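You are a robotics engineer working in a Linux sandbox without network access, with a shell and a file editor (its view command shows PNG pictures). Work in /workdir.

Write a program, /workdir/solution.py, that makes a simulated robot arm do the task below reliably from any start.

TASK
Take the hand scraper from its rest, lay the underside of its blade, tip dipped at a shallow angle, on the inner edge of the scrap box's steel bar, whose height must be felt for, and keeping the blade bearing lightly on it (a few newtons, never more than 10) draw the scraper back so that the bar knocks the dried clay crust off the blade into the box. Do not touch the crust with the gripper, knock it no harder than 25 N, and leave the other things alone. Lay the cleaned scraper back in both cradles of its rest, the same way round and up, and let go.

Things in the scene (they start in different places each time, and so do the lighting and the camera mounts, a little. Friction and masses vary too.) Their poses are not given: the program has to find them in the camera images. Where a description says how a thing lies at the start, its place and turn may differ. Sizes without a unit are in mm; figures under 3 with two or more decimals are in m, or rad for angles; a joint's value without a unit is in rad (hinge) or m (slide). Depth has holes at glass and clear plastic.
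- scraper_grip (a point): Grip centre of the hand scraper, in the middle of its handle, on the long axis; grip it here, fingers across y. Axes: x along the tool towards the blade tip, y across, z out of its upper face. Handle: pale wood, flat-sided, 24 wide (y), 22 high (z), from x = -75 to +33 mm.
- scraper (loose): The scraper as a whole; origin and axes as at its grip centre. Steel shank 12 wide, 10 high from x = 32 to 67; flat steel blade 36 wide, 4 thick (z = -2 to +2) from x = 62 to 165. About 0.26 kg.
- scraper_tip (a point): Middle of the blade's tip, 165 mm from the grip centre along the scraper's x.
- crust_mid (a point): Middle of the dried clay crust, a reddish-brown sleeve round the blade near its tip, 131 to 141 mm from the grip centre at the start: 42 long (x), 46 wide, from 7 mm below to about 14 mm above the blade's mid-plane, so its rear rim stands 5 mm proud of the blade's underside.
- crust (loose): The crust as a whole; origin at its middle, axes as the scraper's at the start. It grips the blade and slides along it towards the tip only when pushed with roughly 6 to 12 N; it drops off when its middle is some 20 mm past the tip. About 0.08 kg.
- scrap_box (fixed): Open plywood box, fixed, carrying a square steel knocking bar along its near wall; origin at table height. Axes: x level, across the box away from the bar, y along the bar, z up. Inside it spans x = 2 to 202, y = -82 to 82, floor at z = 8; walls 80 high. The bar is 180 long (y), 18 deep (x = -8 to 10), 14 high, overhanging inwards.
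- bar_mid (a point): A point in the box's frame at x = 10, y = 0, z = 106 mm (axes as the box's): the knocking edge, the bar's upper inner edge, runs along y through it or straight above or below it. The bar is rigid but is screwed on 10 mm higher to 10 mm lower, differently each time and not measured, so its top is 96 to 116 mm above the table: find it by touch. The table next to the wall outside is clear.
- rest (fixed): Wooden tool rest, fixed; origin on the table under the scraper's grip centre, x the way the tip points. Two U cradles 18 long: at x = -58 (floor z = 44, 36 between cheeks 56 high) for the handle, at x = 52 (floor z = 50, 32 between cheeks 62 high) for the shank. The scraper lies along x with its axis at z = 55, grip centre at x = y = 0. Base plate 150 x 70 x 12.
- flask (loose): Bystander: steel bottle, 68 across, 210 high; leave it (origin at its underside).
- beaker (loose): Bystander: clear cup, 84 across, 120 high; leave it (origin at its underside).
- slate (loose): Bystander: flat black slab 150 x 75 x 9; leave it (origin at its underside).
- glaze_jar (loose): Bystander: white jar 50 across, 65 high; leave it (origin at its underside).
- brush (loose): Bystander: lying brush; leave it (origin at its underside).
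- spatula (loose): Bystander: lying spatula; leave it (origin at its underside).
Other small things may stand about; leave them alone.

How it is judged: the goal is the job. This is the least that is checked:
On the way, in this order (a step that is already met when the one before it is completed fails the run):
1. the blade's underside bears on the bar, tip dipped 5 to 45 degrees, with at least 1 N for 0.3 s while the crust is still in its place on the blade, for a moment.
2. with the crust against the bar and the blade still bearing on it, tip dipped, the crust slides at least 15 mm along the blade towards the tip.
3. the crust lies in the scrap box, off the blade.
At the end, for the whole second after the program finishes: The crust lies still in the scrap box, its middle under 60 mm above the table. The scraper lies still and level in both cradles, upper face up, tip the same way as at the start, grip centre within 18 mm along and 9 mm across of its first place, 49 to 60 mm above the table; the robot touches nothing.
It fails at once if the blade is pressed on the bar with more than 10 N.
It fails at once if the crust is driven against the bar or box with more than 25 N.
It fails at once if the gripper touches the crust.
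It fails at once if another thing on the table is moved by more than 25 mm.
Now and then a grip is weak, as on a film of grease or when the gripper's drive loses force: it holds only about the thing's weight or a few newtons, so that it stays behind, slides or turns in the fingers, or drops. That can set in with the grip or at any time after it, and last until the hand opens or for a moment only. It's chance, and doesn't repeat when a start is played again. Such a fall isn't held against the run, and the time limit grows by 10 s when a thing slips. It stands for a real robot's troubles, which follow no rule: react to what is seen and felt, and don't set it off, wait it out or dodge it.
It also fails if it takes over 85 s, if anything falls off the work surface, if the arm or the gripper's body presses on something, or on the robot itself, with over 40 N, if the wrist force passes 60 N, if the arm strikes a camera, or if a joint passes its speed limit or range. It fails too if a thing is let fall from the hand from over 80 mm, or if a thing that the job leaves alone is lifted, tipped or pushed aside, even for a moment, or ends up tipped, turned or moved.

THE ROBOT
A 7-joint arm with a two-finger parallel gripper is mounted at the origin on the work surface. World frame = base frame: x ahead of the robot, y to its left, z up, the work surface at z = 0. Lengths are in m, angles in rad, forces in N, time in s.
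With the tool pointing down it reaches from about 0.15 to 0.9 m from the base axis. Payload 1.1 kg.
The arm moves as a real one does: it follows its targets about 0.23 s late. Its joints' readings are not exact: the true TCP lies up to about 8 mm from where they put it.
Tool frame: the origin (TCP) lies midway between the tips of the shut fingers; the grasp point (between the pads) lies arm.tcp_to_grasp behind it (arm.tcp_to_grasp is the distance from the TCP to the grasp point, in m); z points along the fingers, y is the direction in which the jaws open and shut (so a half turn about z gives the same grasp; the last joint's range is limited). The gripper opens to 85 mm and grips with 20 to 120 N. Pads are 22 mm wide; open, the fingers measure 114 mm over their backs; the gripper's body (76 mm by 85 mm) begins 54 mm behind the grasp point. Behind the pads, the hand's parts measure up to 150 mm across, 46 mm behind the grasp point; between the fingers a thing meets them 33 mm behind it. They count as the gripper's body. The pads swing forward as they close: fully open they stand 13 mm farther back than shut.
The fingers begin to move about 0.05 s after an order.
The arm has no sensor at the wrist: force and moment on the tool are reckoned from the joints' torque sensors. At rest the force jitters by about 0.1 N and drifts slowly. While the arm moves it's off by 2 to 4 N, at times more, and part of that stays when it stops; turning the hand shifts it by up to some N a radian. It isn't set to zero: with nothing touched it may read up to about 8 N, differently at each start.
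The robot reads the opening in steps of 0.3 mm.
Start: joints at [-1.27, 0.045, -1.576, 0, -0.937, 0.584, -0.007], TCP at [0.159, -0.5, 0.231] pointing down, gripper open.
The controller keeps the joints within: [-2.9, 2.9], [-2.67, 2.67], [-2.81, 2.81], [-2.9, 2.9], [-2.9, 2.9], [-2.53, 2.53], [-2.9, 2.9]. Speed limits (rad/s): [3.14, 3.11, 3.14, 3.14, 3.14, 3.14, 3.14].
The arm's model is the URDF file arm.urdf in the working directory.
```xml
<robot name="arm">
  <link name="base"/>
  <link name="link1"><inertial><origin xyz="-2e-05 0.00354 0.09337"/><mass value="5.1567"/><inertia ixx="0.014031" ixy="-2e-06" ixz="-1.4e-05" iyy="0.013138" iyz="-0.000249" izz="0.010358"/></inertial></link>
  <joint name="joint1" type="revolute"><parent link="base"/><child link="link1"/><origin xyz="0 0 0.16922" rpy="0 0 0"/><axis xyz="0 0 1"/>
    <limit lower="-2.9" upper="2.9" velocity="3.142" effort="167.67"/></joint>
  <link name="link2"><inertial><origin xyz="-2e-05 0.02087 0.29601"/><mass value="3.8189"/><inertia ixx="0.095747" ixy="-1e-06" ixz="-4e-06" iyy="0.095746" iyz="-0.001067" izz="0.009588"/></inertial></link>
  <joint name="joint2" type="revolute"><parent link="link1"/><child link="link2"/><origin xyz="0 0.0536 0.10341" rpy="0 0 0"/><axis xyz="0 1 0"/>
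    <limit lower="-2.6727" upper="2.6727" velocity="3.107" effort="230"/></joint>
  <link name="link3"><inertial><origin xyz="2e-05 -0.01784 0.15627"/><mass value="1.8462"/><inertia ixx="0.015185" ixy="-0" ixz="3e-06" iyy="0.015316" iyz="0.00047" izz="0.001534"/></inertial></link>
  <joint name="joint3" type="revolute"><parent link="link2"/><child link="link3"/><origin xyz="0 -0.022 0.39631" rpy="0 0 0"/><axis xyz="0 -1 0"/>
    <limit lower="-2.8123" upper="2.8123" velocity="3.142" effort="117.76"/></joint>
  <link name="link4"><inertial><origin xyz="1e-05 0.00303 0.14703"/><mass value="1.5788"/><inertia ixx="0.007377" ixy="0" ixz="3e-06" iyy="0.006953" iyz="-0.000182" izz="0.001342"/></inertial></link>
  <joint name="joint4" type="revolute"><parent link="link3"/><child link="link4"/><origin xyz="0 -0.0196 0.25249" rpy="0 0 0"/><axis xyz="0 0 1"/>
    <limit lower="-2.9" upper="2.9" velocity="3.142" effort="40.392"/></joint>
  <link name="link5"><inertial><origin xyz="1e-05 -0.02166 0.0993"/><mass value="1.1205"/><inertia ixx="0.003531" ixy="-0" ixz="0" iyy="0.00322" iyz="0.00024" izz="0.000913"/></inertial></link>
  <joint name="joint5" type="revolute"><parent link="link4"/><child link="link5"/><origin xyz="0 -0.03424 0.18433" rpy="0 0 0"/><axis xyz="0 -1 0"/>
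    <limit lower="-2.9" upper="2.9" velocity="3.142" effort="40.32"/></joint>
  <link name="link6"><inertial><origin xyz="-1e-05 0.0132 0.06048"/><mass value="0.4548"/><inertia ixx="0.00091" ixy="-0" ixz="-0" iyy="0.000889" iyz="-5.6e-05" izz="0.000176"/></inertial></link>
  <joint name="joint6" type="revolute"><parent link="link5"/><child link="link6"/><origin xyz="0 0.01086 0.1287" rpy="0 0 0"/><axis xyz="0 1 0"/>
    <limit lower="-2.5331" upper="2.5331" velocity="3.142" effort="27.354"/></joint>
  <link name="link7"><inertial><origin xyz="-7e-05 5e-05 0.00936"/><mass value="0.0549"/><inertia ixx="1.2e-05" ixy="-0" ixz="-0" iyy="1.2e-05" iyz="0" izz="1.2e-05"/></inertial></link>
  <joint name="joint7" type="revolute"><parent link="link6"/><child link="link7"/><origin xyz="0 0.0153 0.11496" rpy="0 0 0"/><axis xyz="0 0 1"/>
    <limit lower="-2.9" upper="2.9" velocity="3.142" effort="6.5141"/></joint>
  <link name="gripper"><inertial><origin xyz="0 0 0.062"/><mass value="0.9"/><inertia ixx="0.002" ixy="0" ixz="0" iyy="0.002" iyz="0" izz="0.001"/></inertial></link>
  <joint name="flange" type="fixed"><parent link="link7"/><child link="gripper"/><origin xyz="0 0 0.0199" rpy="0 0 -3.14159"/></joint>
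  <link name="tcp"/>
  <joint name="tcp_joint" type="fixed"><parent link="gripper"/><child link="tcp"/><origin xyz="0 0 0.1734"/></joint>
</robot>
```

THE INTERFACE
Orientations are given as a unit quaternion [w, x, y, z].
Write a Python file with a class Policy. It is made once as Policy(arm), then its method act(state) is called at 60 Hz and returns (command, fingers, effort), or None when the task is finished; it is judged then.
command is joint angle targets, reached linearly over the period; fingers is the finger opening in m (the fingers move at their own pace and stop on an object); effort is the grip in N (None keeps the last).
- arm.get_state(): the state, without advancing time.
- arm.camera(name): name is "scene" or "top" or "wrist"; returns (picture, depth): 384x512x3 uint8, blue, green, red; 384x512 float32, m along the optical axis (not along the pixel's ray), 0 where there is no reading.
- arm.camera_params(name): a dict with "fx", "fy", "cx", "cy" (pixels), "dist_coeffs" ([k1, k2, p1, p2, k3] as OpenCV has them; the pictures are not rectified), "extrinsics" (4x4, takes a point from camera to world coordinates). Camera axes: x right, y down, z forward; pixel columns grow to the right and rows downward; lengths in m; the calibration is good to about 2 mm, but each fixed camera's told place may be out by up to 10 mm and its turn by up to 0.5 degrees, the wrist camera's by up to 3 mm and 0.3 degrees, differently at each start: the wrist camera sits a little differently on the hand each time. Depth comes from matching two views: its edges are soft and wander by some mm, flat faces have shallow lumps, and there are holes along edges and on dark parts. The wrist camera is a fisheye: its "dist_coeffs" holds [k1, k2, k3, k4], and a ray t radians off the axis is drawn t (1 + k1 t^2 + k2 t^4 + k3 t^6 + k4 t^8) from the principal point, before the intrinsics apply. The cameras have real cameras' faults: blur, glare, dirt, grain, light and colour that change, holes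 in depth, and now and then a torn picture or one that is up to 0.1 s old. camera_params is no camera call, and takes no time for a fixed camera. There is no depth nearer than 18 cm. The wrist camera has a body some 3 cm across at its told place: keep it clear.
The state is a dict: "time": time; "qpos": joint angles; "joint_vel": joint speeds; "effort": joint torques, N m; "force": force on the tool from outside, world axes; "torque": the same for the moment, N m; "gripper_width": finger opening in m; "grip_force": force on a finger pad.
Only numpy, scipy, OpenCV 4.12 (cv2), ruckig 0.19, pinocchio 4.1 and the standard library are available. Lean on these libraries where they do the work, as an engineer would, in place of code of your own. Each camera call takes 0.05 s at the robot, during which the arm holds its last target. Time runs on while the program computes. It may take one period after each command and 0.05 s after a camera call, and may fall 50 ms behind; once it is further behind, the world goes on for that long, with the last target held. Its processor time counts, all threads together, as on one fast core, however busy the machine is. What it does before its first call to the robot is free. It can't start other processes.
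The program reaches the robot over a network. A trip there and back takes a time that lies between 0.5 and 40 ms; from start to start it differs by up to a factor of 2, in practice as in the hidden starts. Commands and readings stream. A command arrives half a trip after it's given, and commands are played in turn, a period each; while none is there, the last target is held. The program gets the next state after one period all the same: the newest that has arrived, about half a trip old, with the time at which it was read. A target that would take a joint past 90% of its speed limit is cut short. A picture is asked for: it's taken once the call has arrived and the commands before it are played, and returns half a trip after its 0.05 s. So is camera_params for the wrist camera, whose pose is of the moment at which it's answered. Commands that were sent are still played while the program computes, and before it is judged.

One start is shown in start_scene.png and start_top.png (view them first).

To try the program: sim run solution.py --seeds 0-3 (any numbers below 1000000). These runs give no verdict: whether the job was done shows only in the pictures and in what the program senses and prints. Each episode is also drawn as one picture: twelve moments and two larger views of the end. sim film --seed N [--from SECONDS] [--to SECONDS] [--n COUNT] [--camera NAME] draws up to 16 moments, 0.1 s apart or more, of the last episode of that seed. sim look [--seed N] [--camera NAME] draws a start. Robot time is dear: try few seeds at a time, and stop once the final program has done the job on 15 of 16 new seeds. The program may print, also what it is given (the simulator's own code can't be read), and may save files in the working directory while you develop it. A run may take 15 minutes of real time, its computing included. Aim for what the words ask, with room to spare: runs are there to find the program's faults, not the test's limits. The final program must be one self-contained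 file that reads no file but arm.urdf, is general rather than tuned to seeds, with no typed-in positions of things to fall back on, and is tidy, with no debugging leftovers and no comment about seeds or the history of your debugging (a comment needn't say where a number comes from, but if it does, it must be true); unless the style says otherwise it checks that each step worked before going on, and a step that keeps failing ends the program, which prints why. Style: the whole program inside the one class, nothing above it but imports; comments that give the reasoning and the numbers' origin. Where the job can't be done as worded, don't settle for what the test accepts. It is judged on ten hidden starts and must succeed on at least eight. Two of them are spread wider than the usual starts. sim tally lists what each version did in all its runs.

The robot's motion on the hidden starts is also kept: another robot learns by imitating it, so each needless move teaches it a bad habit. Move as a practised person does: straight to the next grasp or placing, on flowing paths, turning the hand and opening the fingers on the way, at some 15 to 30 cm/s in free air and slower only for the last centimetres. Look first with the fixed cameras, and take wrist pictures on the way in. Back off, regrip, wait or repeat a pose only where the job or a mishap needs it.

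View /workdir/start_scene.png

View /workdir/start_top.png

```bash
cd /workdir; ls -la; sim --help; sim run --help; sim film --help; sim look --help; nproc; python3 -V; cat arm.urdf | head -5
```

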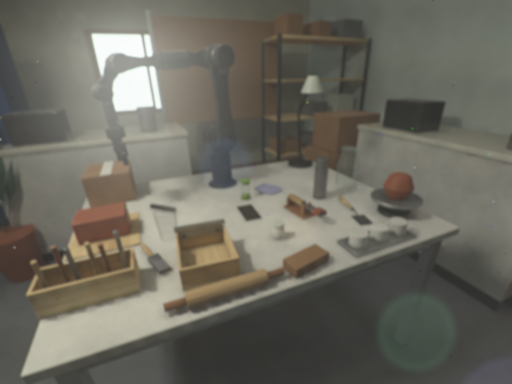

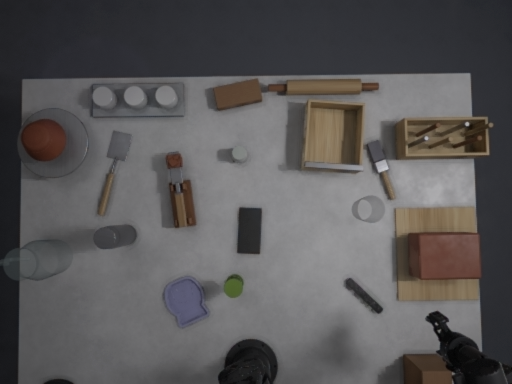

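```text
total 400
drwxr-xr-x  3 agent agent   4096 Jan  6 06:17 .
drwxr-xr-x 23 root  root    4096 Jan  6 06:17 ..
-rw-r--r--  1 agent agent   3468 Jan  1  1970 arm.urdf
drwxr-xr-x  2 agent agent   4096 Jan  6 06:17 pics
-rw-r--r--  1 agent agent 198440 Jan  1  1970 start_scene.png
-rw-r--r--  1 agent agent 189284 Jan  1  1970 start_top.png
usage: sim [-h] {run,look,film,tally} ...

positional arguments:
  {run,look,film,tally}

options:
  -h, --help            show this help message and exit
usage: sim run [-h] [--seeds SEEDS] [--film] program

positional arguments:
  program

options:
  -h, --help     show this help message and exit
  --seeds SEEDS
  --film
usage: sim film [-h] [--seed SEED] [--from START] [--to STOP] [--n N]
                [--camera CAMERA]

options:
  -h, --help       show this help message and exit
  --seed SEED
  --from START
  --to STOP
  --n N
  --camera CAMERA
usage: sim look [-h] [--seed SEED] [--camera CAMERA]

options:
  -h, --help       show this help message and exit
  --seed SEED
  --camera CAMERA
4
Python 3.13.15
<robot name="arm">
  <link name="base"/>
  <link name="link1"><inertial><origin xyz="-2e-05 0.00354 0.09337"/><mass value="5.1567"/><inertia ixx="0.014031" ixy="-2e-06" ixz="-1.4e-05" iyy="0.013138" iyz="-0.000249" izz="0.010358"/></inertial></link>
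  <joint name="joint1" type="revolute"><parent link="base"/><child link="link1"/><origin xyz="0 0 0.16922" rpy="0 0 0"/><axis xyz="0 0 1"/>
    <limit lower="-2.9" upper="2.9" velocity="3.142" effort="167.67"/></joint>
```

```bash
cd /workdir; mkdir -p data; cat > grab.py <<'E'
import numpy as np, pickle, time, os
class Policy:
    def __init__(s, arm):
        s.arm=arm; s.n=0
    def act(s, st):
        a=s.arm
        d={'st':st,'t2g':a.tcp_to_grasp}
        for c in ['top','scene','wrist']:
            d[c]=[a.camera(c) for _ in range(3 if c=='top' else 1)]; d[c+'_p']=a.camera_params(c)
        d['st2']=a.get_state()
        k=len(os.listdir('data'))
        import hashlib
        h=hashlib.md5(np.asarray(d['top_p']['extrinsics']).tobytes()).hexdigest()[:6]
        pickle.dump(d,open(f'data/g_{h}.pkl','wb'))
        print(h, [x for x in dir(a) if x[0]!='_'], a.tcp_to_grasp)
        if k==0: print(st,d['top_p'],d['scene_p'],d['wrist_p'])
        return None
E
time sim run grab.py --seeds 0-11; ls data pics
```

```text
seed 0: ran (1.77 s)
  peaks (forces smoothed over 0.04 s; joint_speed as a share of its limit): {'wrist_N': 0.03, 'joint_speed': 0.0}
  printed:
    b2f71e ['PlanningError', 'camera', 'camera_params', 'get_state', 'tcp_to_grasp'] 0.0187
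seed 1: ran (1.77 s)
  peaks (forces smoothed over 0.04 s; joint_speed as a share of its limit): {'wrist_N': 0.03, 'joint_speed': 0.0}
  printed:
    546fac ['PlanningError', 'camera', 'camera_params', 'get_state', 'tcp_to_grasp'] 0.0187
seed 2: ran (1.79 s)
  peaks (forces smoothed over 0.04 s; joint_speed as a share of its limit): {'wrist_N': 0.03, 'joint_speed': 0.0}
  printed:
    689156 ['PlanningError', 'camera', 'camera_params', 'get_state', 'tcp_to_grasp'] 0.0187
seed 3: ran (1.77 s)
  peaks (forces smoothed over 0.04 s; joint_speed as a share of its limit): {'wrist_N': 0.03, 'joint_speed': 0.0}
  printed:
    2987ca ['PlanningError', 'camera', 'camera_params', 'get_state', 'tcp_to_grasp'] 0.0187
    {'time': 0.0, 'qpos': array([-1.27049649e+00,  4.52032297e-02, -1.57654083e+00,  7.66087471e-05,
           -9.36922682e-01,  5.84395253e-01, -7.49669205e-03]), 'joint_vel': array([ 2.42046791e-04,  9.74646647e-04, -4.51753364e-04, -9.86261022e-04,
            2.06615069e-04, -5.87382603e-04, -4.64256454e-05]), 'effort': array([ -0.85160475, -28.65461254,  20.59014781,  -1.15207169,
             1.40180712,   0.06676382,   0.10497123]), 'force': array([1.36970535, 0.69825564, 1.50251845]), 'torque': array([-0.01731936, -0.09523674,  0.05340842]), 'grip_force': 0.0, 'gripper_width': 0.085398} {'fx': 431.68000000000006, 'fy': 431.68000000000006, 'cx': 255.5, 'cy': 191.5, 'dist_coeffs': array([0., 0., 0., 0., 0.]), 'extrinsics': array([[ 0.02356527, -0.99868661,  0.04549425,  0.49916557],
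           [-0.99970992, -0.02331414,  0.00604293, -0.01927906],
           [-0.00497434, -0.04562346, -0.99894632,  1.43943857],
           [ 0.        ,  0.        ,  0.        ,  1.        ]])} {'fx': 265.8285714285714, 'fy': 265.8285714285714, 'cx': 260.5285714285714, 'cy': 208.4142857142857, 'dist_coeffs': array([-0.0284,  0.    ,  0.    ,  0.    ,  0.    ]), 'extrinsics': array([[ 0.35849497,  0.41174243, -0.83782428,  1.50013831],
           [ 0.93350487, -0.16491135,  0.31839111, -0.38171664],
           [-0.00707161, -0.89625466, -0.44348345,  0.55738209],
           [ 0.        ,  0.        ,  0.        ,  1.        ]])} {'fx': 335.44000000000005, 'fy': 335.20000000000005, 'cx': 255.5, 'cy': 191.5, 'dist_coeffs': array([-0.012,  0.   ,  0.   ,  0.   ]), 'extrinsics': array([[-9.52518400e-01, -2.91964230e-01, -8.64036219e-02,
             1.96753653e-01],
           [-3.04481021e-01,  9.13429223e-01,  2.70071031e-01,
            -5.62539214e-01],
           [ 7.25125946e-05,  2.83555889e-01, -9.58955709e-01,
             3.72328804e-01],
           [ 0.00000000e+00,  0.00000000e+00,  0.00000000e+00,
             1.00000000e+00]])}
seed 4: ran (1.77 s)
  peaks (forces smoothed over 0.04 s; joint_speed as a share of its limit): {'wrist_N': 0.03, 'joint_speed': 0.0}
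  printed:
    c5781e ['PlanningError', 'camera', 'camera_params', 'get_state', 'tcp_to_grasp'] 0.0187
seed 5: ran (1.72 s)
  peaks (forces smoothed over 0.04 s; joint_speed as a share of its limit): {'wrist_N': 0.03, 'joint_speed': 0.0}
  printed:
    94da43 ['PlanningError', 'camera', 'camera_params', 'get_state', 'tcp_to_grasp'] 0.0187
seed 6: ran (1.79 s)
  peaks (forces smoothed over 0.04 s; joint_speed as a share of its limit): {'wrist_N': 0.03, 'joint_speed': 0.0}
  printed:
    e090f2 ['PlanningError', 'camera', 'camera_params', 'get_state', 'tcp_to_grasp'] 0.0187
seed 7: ran (1.72 s)
  peaks (forces smoothed over 0.04 s; joint_speed as a share of its limit): {'wrist_N': 0.03, 'joint_speed': 0.0}
  printed:
    4bd7e3 ['PlanningError', 'camera', 'camera_params', 'get_state', 'tcp_to_grasp'] 0.0187
seed 8: ran (1.72 s)
  peaks (forces smoothed over 0.04 s; joint_speed as a share of its limit): {'wrist_N': 0.03, 'joint_speed': 0.0}
  printed:
    d067ce ['PlanningError', 'camera', 'camera_params', 'get_state', 'tcp_to_grasp'] 0.0187
seed 9: ran (1.79 s)
  peaks (forces smoothed over 0.04 s; joint_speed as a share of its limit): {'wrist_N': 0.03, 'joint_speed': 0.0}
  printed:
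    f9aa40 ['PlanningError', 'camera', 'camera_params', 'get_state', 'tcp_to_grasp'] 0.0187
seed 10: ran (1.75 s)
  peaks (forces smoothed over 0.04 s; joint_speed as a share of its limit): {'wrist_N': 0.03, 'joint_speed': 0.0}
  printed:
    9aec15 ['PlanningError', 'camera', 'camera_params', 'get_state', 'tcp_to_grasp'] 0.0187
seed 11: ran (1.73 s)
  peaks (forces smoothed over 0.04 s; joint_speed as a share of its limit): {'wrist_N': 0.03, 'joint_speed': 0.0}
  printed:
    57a48c ['PlanningError', 'camera', 'camera_params', 'get_state', 'tcp_to_grasp'] 0.0187
12 run
data:
g_2987ca.pkl
g_4bd7e3.pkl
g_546fac.pkl
g_57a48c.pkl
g_689156.pkl
g_94da43.pkl
g_9aec15.pkl
g_b2f71e.pkl
g_c5781e.pkl
g_d067ce.pkl
g_e090f2.pkl
g_f9aa40.pkl

pics:

real	0m44.339s
user	0m0.056s
sys	0m0.025s
```

```bash
cd /workdir; cat > v.py <<'E'
import pickle,cv2,numpy as np
H='b2f71e 546fac 689156 2987ca c5781e 94da43 e090f2 4bd7e3 d067ce f9aa40 9aec15 57a48c'.split()
D=[pickle.load(open(f'data/g_{h}.pkl','rb')) for h in H]
E
python3 -c "
from v import *
im=[d['top'][0][0] for d in D]
cv2.imwrite('a.png',np.vstack([np.hstack(im[i:i+3]) for i in range(0,12,3)]))
for d in D: print(d['top_p']['extrinsics'][:3,3].round(3),d['scene_p']['extrinsics'][:3,3].round(3),d['st2']['time'],d['st']['force'].round(1))
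"
```

View /workdir/a.png

```text
[ 0.494 -0.03   1.412] [ 1.482 -0.377  0.574] 0.4583 [ 1.9  2.2 -3.6]
[ 0.472 -0.018  1.43 ] [ 1.486 -0.397  0.532] 0.45 [-0.1 -3.2 -1. ]
[ 0.487 -0.003  1.439] [ 1.5   -0.367  0.556] 0.475 [-0.2 -0.3 -3.4]
[ 0.499 -0.019  1.439] [ 1.5   -0.382  0.557] 0.45 [1.4 0.7 1.5]
[ 0.474 -0.031  1.431] [ 1.497 -0.358  0.56 ] 0.45 [-4.2 -1.  -0.9]
[ 0.484 -0.007  1.42 ] [ 1.49  -0.386  0.558] 0.4083 [-0.1 -2.4 -0.7]
[ 0.509 -0.032  1.425] [ 1.484 -0.379  0.566] 0.475 [-0.5  3.4  0.3]
[ 0.467 -0.029  1.415] [ 1.475 -0.39   0.532] 0.4083 [ 0.8 -2.3  0.1]
[ 0.506 -0.013  1.429] [ 1.517 -0.375  0.532] 0.4083 [-0.4 -0.8  2.5]
[ 0.487 -0.018  1.436] [ 1.487 -0.367  0.545] 0.475 [-1.1 -0.6 -0.8]
[ 0.511 -0.031  1.441] [ 1.485 -0.368  0.557] 0.4333 [1.5 4.5 2.6]
[ 0.479 -0.027  1.442] [ 1.476 -0.359  0.556] 0.4167 [-2.1  1.7 -2.1]
```

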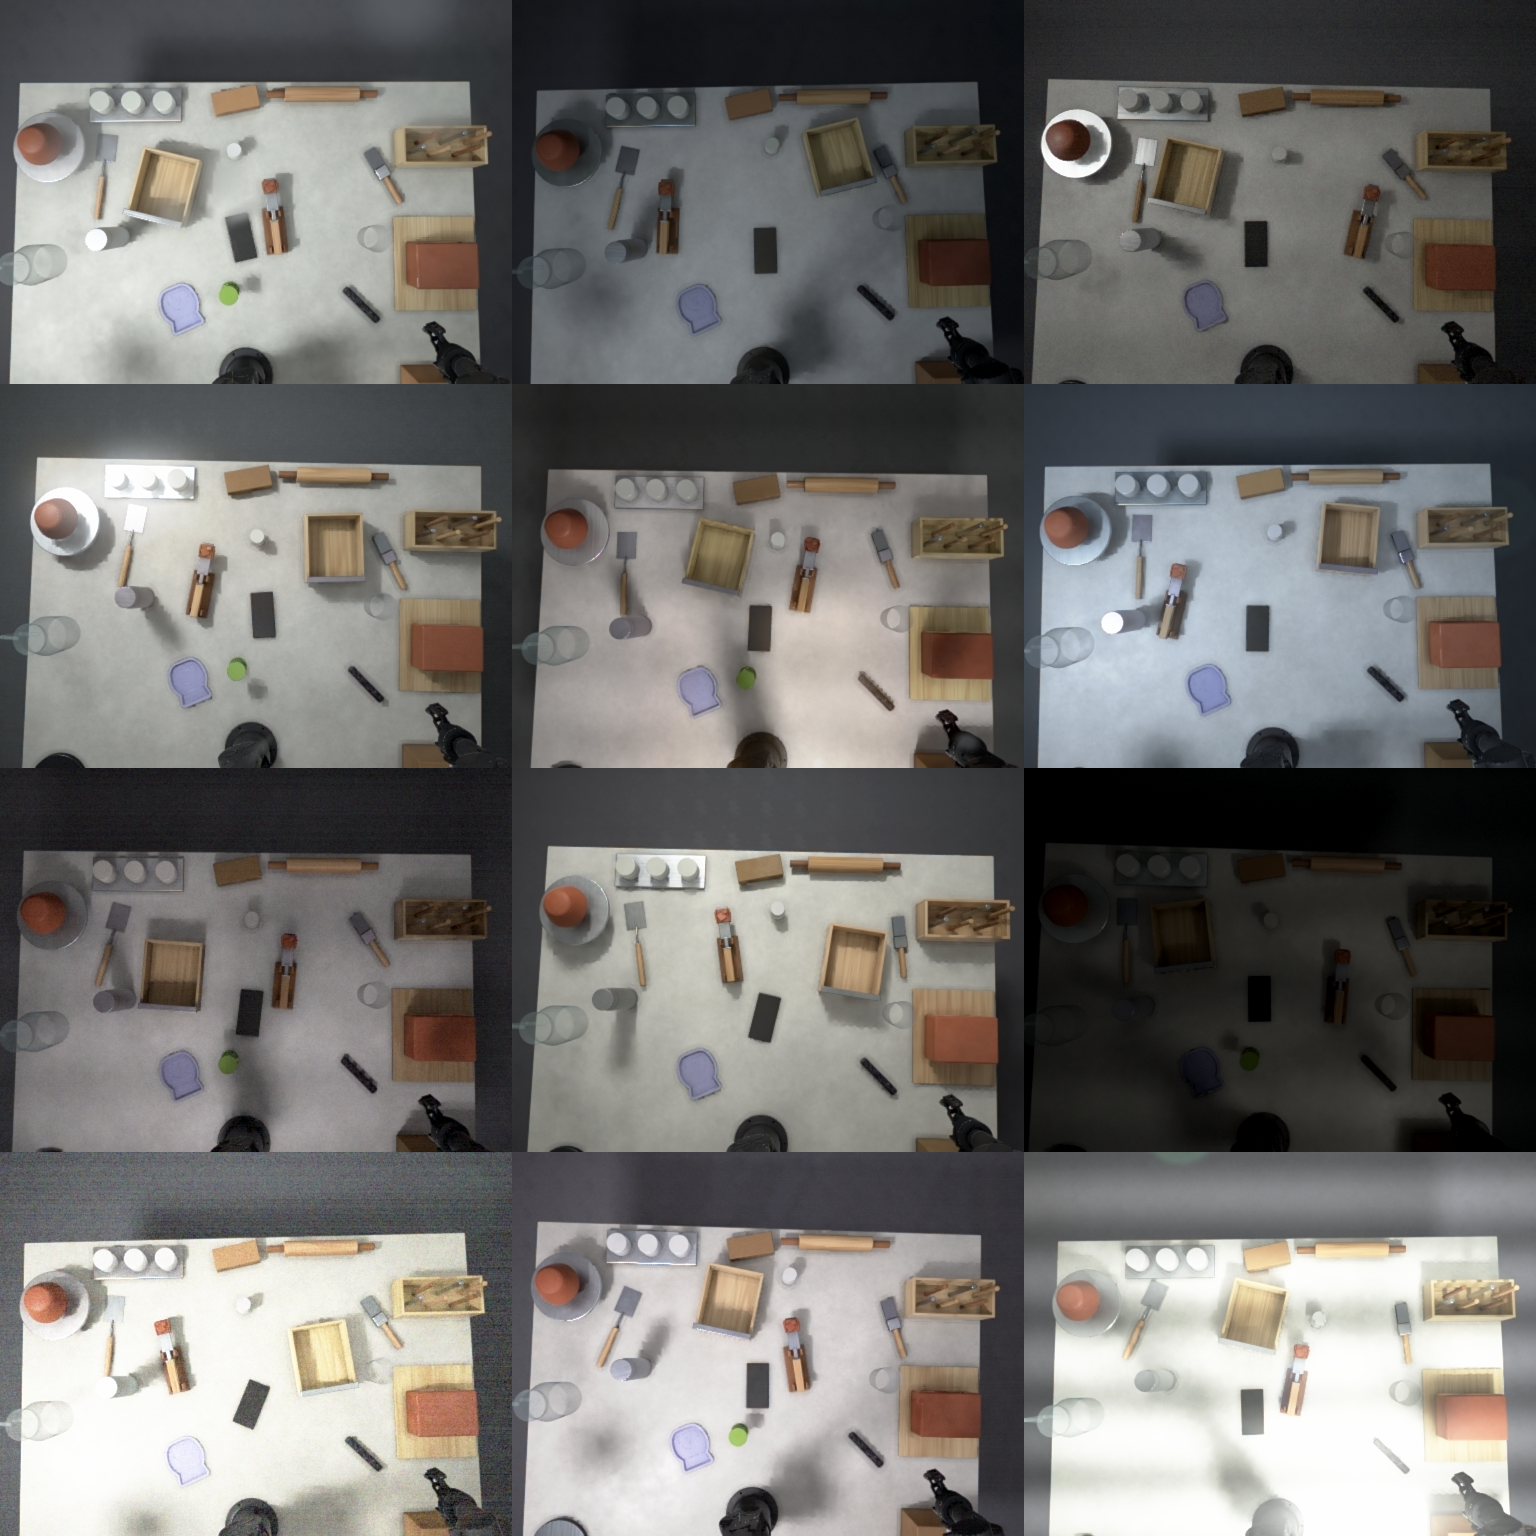

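```bash
cd /workdir; cat >> v.py <<'E'
def cloud(dep,p):
    v,u=np.mgrid[:384,:512]
    P=np.stack([(u-p['cx'])/p['fx']*dep,(v-p['cy'])/p['fy']*dep,dep],-1)
    T=np.asarray(p['extrinsics']); return P@T[:3,:3].T+T[:3,3]
def col(z,ok,lo=-.01,hi=.13):
    c=cv2.applyColorMap(np.clip((z-lo)/(hi-lo)*255,0,255).astype('u1'),cv2.COLORMAP_TURBO); c[~ok]=0; return c
E
python3 -c "
from v import *
im=[]
for i in [0,1,6,8,9,11]:
  d=D[i];dep=d['top'][0][1];P=cloud(dep,d['top_p']);im.append(cv2.resize(col(P[...,2],dep>0)[70:330,70:430],None,fx=2,fy=2,interpolation=0))
cv2.imwrite('a.png',np.vstack([np.hstack(im[i:i+2]) for i in range(0,6,2)]))
im=[D[i][c][0][0] for c in ['scene','wrist'] for i in (0,1,8)]
cv2.imwrite('b.png',np.vstack([np.hstack(im[i:i+3]) for i in range(0,6,3)]))
"
```

View /workdir/a.png

View /workdir/b.png

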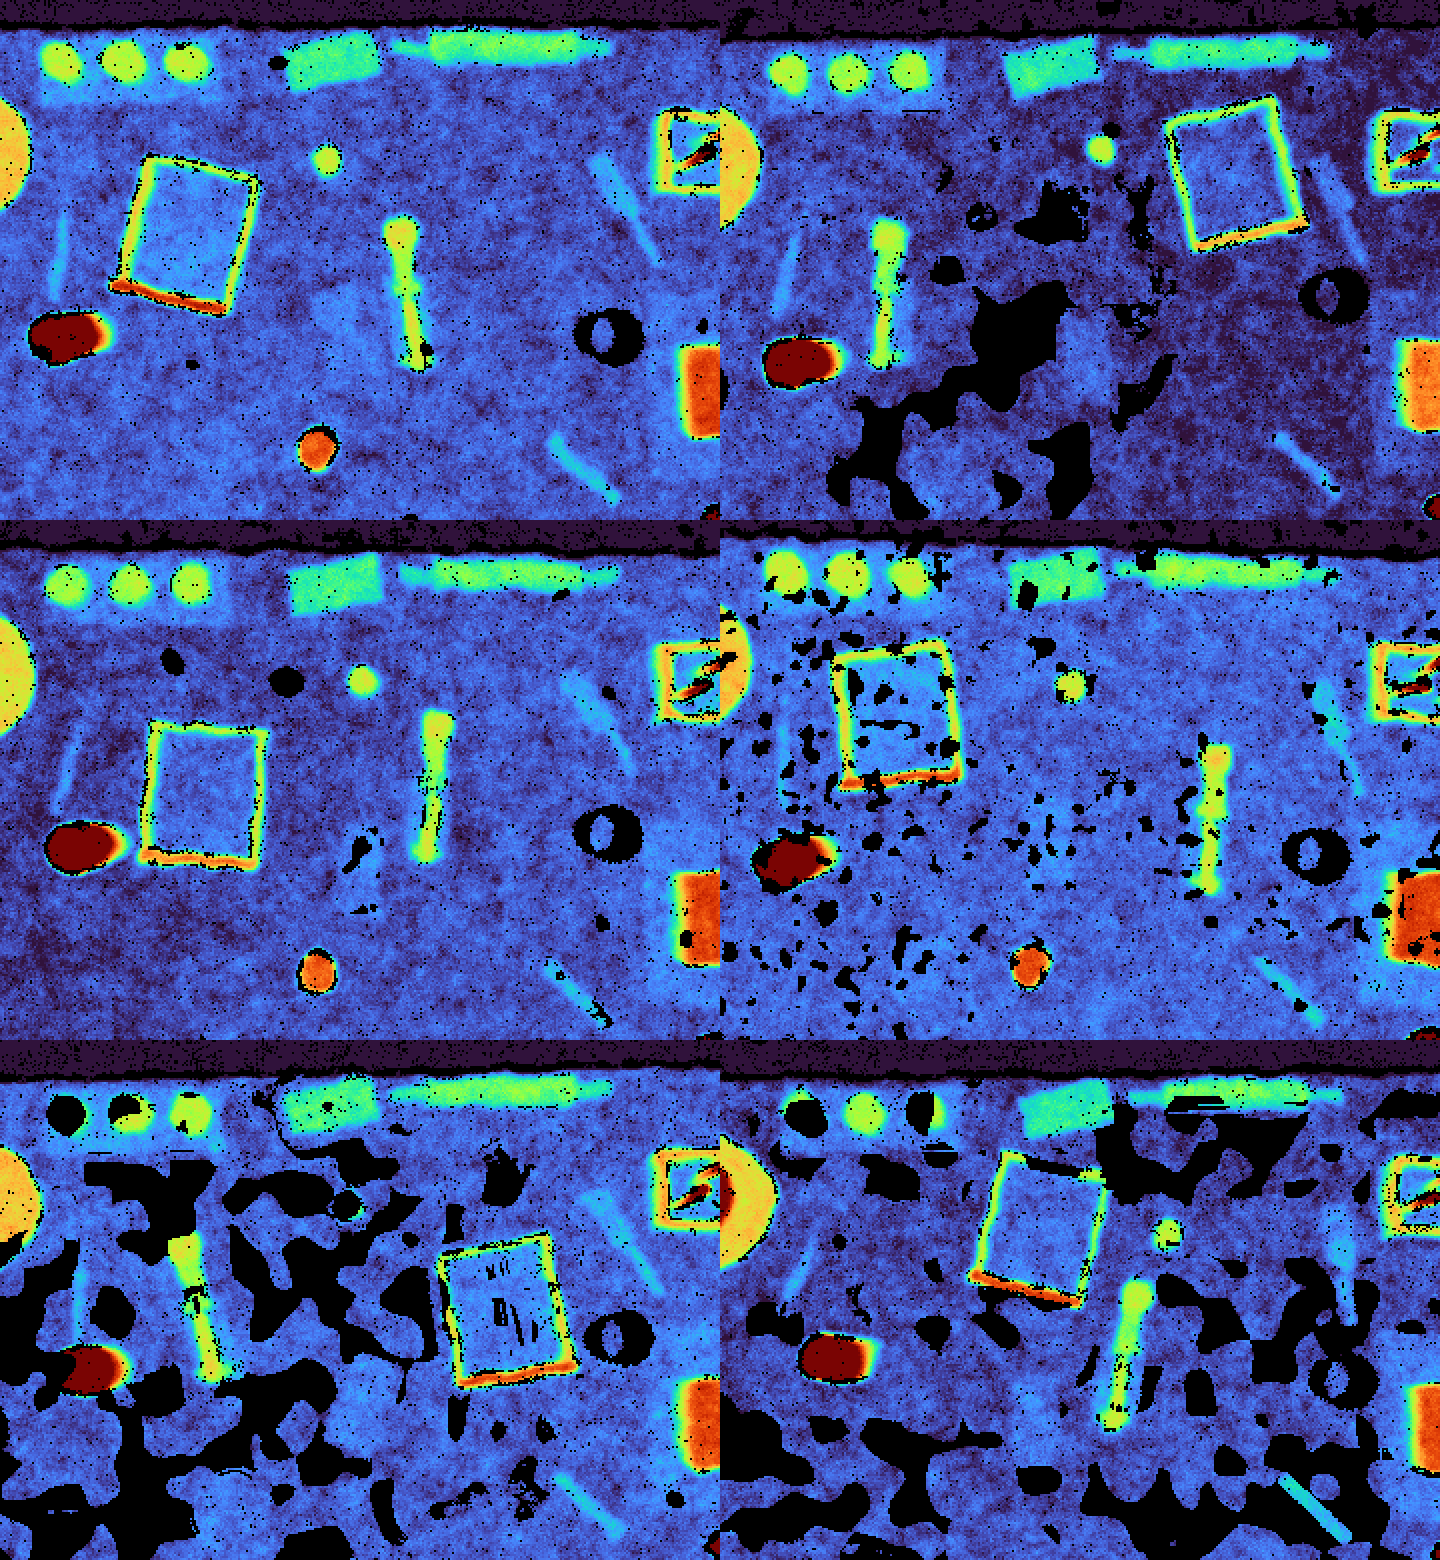

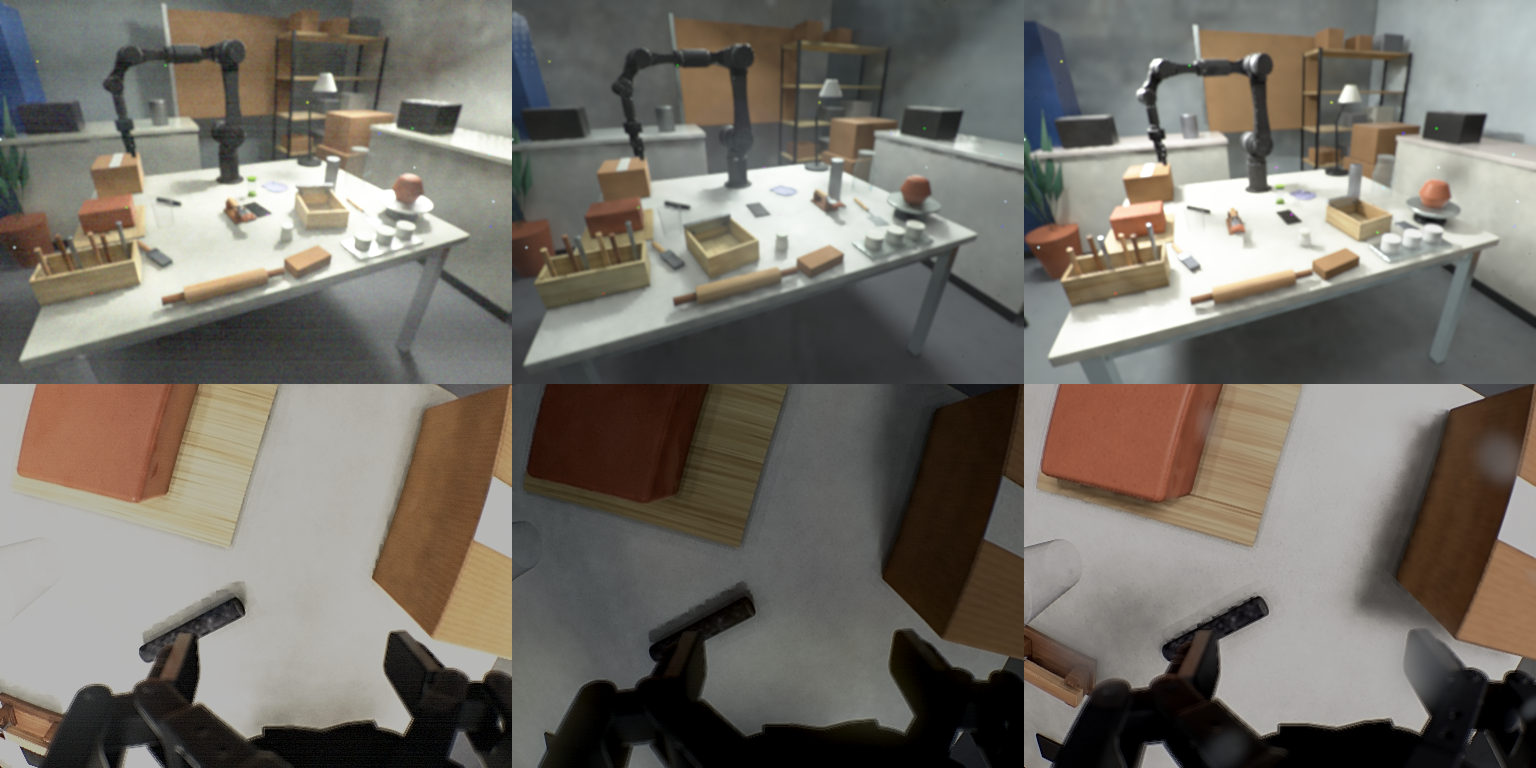

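```bash
cd /workdir; cat >> v.py <<'E'
import pinocchio as pin
np.set_printoptions(precision=4,suppress=True,linewidth=160)
M=pin.buildModelFromUrdf('arm.urdf');MD=M.createData();F=M.getFrameId('tcp')
def fk(q):
    pin.framesForwardKinematics(M,MD,np.asarray(q));return MD.oMf[F].homogeneous.copy()
E
python3 -c "
from v import *
print(fk(D[0]['st']['qpos']))
for d in D:
  X=np.linalg.inv(fk(d['st2']['qpos']))@d['wrist_p']['extrinsics']
  print(X[:3,3],pin.log3(X[:3,:3]),d['st']['effort']-pin.computeGeneralizedGravity(M,MD,d['st']['qpos']))
print(X)
d=D[0];st=d['st'];J=pin.computeFrameJacobian(M,MD,st['qpos'],F,pin.LOCAL_WORLD_ALIGNED)
r=st['effort']-pin.computeGeneralizedGravity(M,MD,st['qpos'])
print(np.linalg.pinv(J.T)@-r,st['force'],st['torque'])
d=D[8]
print([(x[1]>0).mean() for x in d['top']],[np.median(abs(d['top'][0][1]-x[1])) for x in d['top']],[x[0].mean() for x in d['top']])
d=D[11]
cv2.imwrite('a.png',np.vstack([np.hstack([col(cloud(x[1],d['top_p'])[...,2],x[1]>0) for x in d['top']]),np.hstack([col(cloud(D[i]['wrist'][0][1],D[i]['wrist_p'])[...,2],D[i]['wrist'][0][1]>0) for i in (0,1,8)]),np.hstack([col(cloud(D[i]['scene'][0][1],D[i]['scene_p'])[...,2],D[i]['scene'][0][1]>0) for i in (0,1,8)])]))
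"
```

View /workdir/a.png

```text
[[ 0.3029 -0.953  -0.0004  0.1589]
 [-0.953  -0.3029  0.0014 -0.4999]
 [-0.0015 -0.0001 -1.      0.2306]
 [ 0.      0.      0.      1.    ]]
[ 0.0709 -0.0171 -0.1418] [-0.2248 -0.2242  1.5575] [-1.4587 -8.5861  2.4852 -0.8735  0.8359 -0.4848  0.1403]
[ 0.0709 -0.0171 -0.1419] [-0.2248 -0.2241  1.5576] [ 0.5157 -7.4363 -0.3585  0.2945 -0.7289  0.4562  0.0331]
[ 0.0709 -0.0171 -0.1419] [-0.2248 -0.2241  1.5576] [ 0.0678 -8.3788  1.5197 -0.2298  0.0669  0.0863  0.0166]
[ 0.0709 -0.0171 -0.1418] [-0.2248 -0.2242  1.5575] [-0.8516 -5.6959 -0.822  -0.4647 -0.1757  0.0638  0.105 ]
[ 0.0709 -0.0171 -0.1418] [-0.2248 -0.2241  1.5575] [ 2.0322 -7.0498  0.4343  1.6659  0.0259  0.0485  0.1853]
[ 0.0709 -0.0171 -0.1419] [-0.2248 -0.2241  1.5575] [ 0.7076 -6.5142 -1.0752  0.4836 -1.3804  1.0919 -0.2251]
[ 0.0709 -0.0171 -0.1418] [-0.2248 -0.2242  1.5576] [ 0.2696 -6.4868  1.2433 -0.1677  1.2073 -0.9393 -0.5233]
[ 0.0709 -0.0171 -0.1418] [-0.2248 -0.2242  1.5575] [ 0.1093 -6.6022 -1.1122  0.013  -1.0007  0.6016 -0.0581]
[ 0.0709 -0.0171 -0.1419] [-0.2248 -0.2242  1.5575] [ 0.3654 -5.5803 -1.3495  0.0025 -0.2412 -0.0498  0.0125]
[ 0.0709 -0.0171 -0.1419] [-0.2248 -0.2241  1.5575] [ 0.5027 -7.0126  0.2344  0.3045 -0.1811  0.087   0.0431]
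[ 0.0709 -0.0171 -0.1419] [-0.2248 -0.2241  1.5576] [-0.6015 -4.5754 -0.4659 -0.0856  0.5961 -0.388  -0.8605]
[ 0.0709 -0.0171 -0.1418] [-0.2248 -0.2242  1.5575] [ 0.8444 -7.4359  1.5549  0.3668  0.6096 -0.3877 -0.0224]
[[ 0.0016 -0.9594 -0.2821  0.0709]
 [ 1.      0.0015  0.0006 -0.0171]
 [-0.0002 -0.2821  0.9594 -0.1418]
 [ 0.      0.      0.      1.    ]]
[  6.6389 -12.5912  -6.8196   5.1161   1.8417   0.1411] [ 1.9283  2.2187 -3.6215] [ 0.3671 -0.1576  0.0979]
[np.float64(0.8124949137369791), np.float64(0.8083140055338541), np.float64(0.8140004475911459)] [np.float32(0.0), np.float32(0.0062466264), np.float32(0.006085634)] [np.float64(20.410602145724827), np.float64(20.21984354654948), np.float64(20.045547485351562)]
```

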